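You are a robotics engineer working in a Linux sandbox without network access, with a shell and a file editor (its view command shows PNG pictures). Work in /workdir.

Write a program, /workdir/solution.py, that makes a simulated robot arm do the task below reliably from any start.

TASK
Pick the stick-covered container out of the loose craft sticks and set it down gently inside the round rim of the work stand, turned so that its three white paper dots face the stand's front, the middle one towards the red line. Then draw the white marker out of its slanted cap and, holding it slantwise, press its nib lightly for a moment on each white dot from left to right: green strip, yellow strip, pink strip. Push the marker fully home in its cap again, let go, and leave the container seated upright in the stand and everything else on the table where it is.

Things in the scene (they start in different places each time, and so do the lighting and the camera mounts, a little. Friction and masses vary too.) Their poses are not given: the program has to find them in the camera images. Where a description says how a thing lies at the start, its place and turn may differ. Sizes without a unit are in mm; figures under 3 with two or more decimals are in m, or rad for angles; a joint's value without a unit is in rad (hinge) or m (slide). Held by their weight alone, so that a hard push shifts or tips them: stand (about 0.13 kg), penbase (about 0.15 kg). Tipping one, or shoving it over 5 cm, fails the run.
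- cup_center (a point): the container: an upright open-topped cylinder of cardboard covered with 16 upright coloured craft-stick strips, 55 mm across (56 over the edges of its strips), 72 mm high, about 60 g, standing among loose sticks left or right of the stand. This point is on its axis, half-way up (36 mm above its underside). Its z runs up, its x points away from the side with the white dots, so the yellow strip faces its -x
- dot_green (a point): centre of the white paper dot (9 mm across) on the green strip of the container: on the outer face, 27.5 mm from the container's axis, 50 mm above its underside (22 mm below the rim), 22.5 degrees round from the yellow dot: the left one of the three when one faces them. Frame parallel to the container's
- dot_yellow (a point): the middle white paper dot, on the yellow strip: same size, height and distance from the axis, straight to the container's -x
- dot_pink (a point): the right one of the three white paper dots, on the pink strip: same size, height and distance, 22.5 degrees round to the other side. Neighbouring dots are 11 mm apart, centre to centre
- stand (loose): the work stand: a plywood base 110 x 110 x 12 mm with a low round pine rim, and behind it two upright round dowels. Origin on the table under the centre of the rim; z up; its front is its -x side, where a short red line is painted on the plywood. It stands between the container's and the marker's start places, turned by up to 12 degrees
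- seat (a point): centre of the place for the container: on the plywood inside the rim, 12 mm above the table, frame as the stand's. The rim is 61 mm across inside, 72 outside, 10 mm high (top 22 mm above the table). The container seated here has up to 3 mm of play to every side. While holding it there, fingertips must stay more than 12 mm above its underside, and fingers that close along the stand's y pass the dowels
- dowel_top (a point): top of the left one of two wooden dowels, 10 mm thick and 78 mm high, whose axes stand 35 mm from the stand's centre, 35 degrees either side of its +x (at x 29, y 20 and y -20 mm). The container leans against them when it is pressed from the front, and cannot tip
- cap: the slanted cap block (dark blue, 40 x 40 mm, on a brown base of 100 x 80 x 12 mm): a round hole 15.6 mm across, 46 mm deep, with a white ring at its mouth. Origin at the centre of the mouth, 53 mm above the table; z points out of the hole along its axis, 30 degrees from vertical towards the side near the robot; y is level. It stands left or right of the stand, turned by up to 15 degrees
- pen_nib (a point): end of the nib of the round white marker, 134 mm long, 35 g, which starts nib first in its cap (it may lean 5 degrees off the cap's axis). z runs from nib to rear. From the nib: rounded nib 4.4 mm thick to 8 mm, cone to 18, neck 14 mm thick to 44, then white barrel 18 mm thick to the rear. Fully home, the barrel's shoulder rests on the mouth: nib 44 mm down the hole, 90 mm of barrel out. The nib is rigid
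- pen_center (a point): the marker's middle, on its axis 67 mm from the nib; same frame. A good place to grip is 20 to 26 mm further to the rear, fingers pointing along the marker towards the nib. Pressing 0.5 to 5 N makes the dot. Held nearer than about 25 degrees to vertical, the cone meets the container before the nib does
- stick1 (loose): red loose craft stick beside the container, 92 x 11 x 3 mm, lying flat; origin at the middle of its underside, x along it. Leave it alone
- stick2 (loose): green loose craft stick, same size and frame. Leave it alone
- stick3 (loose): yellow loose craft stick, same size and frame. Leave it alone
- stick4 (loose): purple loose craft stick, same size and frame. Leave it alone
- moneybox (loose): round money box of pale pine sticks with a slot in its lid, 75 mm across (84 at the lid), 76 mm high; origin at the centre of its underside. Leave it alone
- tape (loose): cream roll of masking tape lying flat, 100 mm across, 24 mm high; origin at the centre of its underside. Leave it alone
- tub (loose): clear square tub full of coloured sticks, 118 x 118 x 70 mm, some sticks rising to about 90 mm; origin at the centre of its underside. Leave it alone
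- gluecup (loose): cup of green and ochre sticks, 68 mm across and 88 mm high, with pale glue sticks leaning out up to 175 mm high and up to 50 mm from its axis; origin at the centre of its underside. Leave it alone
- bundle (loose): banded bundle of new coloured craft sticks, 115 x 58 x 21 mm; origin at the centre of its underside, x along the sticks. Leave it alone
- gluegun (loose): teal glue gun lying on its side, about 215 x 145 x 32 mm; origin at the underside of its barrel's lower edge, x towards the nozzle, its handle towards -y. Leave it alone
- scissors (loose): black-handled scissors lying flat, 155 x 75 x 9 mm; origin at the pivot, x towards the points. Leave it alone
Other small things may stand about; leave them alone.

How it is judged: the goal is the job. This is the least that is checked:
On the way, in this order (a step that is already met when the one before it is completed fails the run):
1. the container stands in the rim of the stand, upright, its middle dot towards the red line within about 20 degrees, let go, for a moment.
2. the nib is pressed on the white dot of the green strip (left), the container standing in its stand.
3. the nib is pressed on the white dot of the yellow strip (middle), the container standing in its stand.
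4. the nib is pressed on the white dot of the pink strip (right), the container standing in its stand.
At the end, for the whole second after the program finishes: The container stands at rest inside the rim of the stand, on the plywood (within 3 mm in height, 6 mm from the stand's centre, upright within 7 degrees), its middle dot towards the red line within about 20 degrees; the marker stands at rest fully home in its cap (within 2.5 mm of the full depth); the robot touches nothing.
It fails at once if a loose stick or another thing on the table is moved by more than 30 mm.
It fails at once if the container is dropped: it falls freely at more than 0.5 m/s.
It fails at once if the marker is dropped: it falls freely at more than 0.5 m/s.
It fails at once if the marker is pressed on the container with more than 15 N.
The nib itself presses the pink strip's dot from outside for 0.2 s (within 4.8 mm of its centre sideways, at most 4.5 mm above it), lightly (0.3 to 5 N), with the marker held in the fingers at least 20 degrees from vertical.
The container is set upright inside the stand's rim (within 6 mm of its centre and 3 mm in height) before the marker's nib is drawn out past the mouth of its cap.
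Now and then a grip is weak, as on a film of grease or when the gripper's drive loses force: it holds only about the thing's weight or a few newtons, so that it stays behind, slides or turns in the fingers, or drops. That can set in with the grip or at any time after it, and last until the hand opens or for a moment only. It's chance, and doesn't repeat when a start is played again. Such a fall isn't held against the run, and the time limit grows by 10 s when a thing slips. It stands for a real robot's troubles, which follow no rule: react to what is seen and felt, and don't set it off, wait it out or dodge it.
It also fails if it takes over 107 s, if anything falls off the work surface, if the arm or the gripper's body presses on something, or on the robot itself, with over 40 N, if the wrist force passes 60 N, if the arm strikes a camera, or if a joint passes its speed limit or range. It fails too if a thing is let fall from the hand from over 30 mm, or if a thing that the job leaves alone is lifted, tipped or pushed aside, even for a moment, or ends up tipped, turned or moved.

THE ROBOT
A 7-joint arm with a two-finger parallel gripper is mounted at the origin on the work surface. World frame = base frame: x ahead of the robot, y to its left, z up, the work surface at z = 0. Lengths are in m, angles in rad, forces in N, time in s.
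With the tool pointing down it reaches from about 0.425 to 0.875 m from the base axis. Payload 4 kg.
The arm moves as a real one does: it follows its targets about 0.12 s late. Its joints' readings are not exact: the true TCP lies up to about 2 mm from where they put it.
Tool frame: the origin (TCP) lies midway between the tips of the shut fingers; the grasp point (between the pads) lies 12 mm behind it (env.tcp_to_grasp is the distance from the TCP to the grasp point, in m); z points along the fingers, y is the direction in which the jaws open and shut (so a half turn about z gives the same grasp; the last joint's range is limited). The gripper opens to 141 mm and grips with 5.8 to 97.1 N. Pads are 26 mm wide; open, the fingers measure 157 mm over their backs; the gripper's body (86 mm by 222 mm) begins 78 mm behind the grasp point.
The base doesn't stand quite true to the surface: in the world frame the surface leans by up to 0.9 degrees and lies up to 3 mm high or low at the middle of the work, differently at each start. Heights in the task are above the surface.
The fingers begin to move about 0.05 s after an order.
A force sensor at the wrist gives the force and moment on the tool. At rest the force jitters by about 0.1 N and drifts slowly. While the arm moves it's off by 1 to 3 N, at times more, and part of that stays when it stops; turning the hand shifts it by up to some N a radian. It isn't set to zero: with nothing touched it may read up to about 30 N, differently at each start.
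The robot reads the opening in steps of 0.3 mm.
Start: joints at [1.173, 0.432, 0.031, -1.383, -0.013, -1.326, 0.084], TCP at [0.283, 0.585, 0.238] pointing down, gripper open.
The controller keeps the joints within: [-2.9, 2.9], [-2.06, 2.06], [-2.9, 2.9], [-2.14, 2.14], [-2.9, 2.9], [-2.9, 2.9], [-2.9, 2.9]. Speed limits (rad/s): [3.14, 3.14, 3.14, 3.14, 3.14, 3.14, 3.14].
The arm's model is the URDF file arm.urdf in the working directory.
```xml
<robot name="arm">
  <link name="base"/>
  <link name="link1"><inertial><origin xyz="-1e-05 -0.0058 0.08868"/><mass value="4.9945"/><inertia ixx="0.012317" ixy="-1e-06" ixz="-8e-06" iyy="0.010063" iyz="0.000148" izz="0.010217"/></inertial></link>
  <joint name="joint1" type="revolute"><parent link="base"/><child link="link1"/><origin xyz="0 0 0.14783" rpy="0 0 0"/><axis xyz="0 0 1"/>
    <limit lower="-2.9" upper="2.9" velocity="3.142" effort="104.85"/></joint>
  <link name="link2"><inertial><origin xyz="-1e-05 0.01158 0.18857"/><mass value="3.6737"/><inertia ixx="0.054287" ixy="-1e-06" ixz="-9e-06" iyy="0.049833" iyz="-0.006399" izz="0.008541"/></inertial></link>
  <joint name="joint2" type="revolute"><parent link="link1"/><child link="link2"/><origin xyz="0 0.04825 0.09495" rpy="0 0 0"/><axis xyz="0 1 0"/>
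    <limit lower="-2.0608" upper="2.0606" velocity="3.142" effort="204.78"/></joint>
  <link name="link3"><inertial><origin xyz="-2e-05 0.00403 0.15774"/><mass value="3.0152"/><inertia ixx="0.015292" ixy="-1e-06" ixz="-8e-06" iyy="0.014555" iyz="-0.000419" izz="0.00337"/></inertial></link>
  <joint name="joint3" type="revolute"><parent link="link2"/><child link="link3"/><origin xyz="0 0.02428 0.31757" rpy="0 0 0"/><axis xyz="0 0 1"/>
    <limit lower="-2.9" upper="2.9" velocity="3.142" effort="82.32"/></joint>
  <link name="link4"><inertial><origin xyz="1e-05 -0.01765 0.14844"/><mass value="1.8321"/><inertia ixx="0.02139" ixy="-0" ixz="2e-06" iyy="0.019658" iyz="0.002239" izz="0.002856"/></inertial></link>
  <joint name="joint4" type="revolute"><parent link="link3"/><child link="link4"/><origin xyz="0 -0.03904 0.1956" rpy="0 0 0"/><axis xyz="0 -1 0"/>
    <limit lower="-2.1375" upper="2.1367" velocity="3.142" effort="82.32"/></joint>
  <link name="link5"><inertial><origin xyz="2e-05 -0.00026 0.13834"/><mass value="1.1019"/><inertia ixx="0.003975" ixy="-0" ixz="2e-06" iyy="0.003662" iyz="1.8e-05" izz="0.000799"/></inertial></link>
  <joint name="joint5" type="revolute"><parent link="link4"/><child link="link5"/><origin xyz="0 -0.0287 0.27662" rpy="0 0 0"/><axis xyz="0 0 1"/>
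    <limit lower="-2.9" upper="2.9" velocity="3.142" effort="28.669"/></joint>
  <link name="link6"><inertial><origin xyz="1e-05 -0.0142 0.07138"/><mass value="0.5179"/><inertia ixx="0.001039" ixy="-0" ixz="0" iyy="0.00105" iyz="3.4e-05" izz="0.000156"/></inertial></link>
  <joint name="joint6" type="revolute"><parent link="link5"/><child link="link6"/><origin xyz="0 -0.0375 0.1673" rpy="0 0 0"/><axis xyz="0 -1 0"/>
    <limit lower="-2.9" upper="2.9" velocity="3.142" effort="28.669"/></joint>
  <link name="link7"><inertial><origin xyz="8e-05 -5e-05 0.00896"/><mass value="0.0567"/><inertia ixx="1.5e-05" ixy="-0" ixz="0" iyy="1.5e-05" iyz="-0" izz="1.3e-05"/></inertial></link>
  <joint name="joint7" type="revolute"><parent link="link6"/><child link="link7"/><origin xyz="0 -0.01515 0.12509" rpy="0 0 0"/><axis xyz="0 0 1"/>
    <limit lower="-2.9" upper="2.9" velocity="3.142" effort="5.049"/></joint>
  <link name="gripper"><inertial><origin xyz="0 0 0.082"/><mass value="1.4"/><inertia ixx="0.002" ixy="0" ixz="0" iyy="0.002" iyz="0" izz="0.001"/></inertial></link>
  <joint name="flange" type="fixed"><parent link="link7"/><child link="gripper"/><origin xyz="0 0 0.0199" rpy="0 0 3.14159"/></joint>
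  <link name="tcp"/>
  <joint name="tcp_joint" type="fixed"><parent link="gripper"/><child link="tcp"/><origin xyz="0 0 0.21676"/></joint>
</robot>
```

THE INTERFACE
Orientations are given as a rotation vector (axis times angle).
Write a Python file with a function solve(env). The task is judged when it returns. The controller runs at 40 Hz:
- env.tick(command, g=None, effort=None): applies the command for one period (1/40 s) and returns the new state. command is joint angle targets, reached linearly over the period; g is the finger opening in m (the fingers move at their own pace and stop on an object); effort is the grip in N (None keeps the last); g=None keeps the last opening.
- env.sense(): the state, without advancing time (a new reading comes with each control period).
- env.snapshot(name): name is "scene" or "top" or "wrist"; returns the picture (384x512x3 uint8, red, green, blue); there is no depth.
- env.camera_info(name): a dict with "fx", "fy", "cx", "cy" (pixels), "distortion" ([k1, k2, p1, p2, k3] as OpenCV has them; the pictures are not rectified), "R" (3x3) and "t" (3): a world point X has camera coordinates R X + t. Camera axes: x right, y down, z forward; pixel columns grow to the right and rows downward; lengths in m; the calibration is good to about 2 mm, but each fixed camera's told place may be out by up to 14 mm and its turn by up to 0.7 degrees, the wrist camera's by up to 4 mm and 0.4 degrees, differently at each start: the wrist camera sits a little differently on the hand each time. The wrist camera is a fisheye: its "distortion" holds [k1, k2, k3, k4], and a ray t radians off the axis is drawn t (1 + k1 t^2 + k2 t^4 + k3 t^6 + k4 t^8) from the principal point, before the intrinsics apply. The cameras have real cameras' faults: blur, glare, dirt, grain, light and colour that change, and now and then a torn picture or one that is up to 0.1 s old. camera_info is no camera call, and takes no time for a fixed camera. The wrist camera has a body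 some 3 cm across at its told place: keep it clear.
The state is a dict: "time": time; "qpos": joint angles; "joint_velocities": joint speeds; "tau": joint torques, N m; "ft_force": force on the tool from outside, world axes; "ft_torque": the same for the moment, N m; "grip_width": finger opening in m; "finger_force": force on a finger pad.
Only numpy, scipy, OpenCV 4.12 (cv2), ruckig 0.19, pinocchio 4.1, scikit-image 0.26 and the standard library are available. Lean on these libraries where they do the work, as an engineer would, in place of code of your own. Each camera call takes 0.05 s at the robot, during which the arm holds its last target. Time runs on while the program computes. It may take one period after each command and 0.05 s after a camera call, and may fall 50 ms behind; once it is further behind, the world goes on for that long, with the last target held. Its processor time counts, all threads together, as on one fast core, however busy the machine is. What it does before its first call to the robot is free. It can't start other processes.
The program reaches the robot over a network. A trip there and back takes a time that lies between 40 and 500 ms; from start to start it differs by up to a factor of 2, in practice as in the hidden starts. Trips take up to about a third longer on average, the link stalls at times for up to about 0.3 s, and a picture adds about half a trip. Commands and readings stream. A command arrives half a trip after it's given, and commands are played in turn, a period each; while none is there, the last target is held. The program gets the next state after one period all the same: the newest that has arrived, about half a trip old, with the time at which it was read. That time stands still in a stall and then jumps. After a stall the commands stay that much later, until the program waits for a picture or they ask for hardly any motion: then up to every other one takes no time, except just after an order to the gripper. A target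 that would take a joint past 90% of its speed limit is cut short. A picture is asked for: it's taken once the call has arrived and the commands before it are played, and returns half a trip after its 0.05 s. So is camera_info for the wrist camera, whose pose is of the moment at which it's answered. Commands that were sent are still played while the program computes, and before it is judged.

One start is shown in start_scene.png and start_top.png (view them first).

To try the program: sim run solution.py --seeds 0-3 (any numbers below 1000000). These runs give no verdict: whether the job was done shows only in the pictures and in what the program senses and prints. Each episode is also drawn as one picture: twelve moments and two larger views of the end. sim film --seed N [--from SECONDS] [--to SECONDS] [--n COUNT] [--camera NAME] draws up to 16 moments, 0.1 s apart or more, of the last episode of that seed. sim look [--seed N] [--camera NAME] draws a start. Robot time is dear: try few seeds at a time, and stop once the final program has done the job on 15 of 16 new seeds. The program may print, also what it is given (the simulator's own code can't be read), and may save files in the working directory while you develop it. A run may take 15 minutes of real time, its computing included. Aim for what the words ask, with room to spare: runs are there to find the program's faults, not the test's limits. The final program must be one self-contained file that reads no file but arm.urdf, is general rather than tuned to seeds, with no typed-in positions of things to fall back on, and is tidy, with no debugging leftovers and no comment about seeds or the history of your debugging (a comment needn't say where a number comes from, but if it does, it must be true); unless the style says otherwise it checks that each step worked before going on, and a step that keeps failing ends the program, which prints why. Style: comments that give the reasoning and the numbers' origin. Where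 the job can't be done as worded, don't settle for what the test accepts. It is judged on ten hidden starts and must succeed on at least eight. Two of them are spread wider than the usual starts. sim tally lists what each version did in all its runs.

View /workdir/start_scene.png

View /workdir/start_top.png

```bash
cd /workdir; ls -la; sim --help; sim run --help; sim look --help; sim film --help; nproc; python3 -V
```

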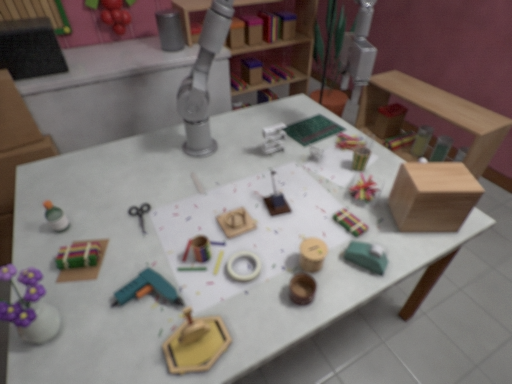

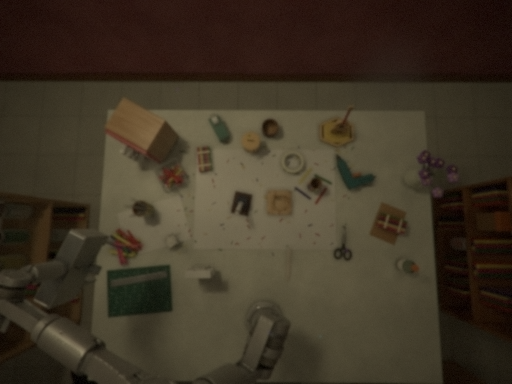

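```text
total 496
drwxr-xr-x  3 agent agent   4096 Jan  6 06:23 .
drwxr-xr-x 23 root  root    4096 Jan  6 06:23 ..
-rw-r--r--  1 agent agent   3473 Jan  1  1970 arm.urdf
drwxr-xr-x  2 agent agent   4096 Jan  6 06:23 pics
-rw-r--r--  1 agent agent 260204 Jan  1  1970 start_scene.png
-rw-r--r--  1 agent agent 227212 Jan  1  1970 start_top.png
usage: sim [-h] {run,look,film,tally} ...

positional arguments:
  {run,look,film,tally}

options:
  -h, --help            show this help message and exit
usage: sim run [-h] [--seeds SEEDS] [--film] program

positional arguments:
  program

options:
  -h, --help     show this help message and exit
  --seeds SEEDS
  --film
usage: sim look [-h] [--seed SEED] [--camera CAMERA]

options:
  -h, --help       show this help message and exit
  --seed SEED
  --camera CAMERA
usage: sim film [-h] [--seed SEED] [--from START] [--to STOP] [--n N]
                [--camera CAMERA]

options:
  -h, --help       show this help message and exit
  --seed SEED
  --from START
  --to STOP
  --n N
  --camera CAMERA
4
Python 3.13.15
```

```bash
cd /workdir; ls pics; cat arm.urdf | head -5; for s in 0 1 2 3; do sim look --seed $s --camera top; sim look --seed $s --camera scene;done; sim look --seed 0 --camera wrist; sim tally; ls pics; python3 -c "import cv2, pinocchio, ruckig; print(cv2.__version__)"; python3 -c "import matplotlib"
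```

```text
<robot name="arm">
  <link name="base"/>
  <link name="link1"><inertial><origin xyz="-1e-05 -0.0058 0.08868"/><mass value="4.9945"/><inertia ixx="0.012317" ixy="-1e-06" ixz="-8e-06" iyy="0.010063" iyz="0.000148" izz="0.010217"/></inertial></link>
  <joint name="joint1" type="revolute"><parent link="base"/><child link="link1"/><origin xyz="0 0 0.14783" rpy="0 0 0"/><axis xyz="0 0 1"/>
    <limit lower="-2.9" upper="2.9" velocity="3.142" effort="104.85"/></joint>
picture: /workdir/pics/look_1.png
picture: /workdir/pics/look_2.png
picture: /workdir/pics/look_3.png
picture: /workdir/pics/look_4.png
picture: /workdir/pics/look_5.png
picture: /workdir/pics/look_6.png
picture: /workdir/pics/look_7.png
picture: /workdir/pics/look_8.png
picture: /workdir/pics/look_9.png
no runs yet
look_1.png
look_2.png
look_3.png
look_4.png
look_5.png
look_6.png
look_7.png
look_8.png
look_9.png
4.12.0
Traceback (most recent call last):
  File "<string>", line 1, in <module>
    import matplotlib
ModuleNotFoundError: No module named 'matplotlib'
```

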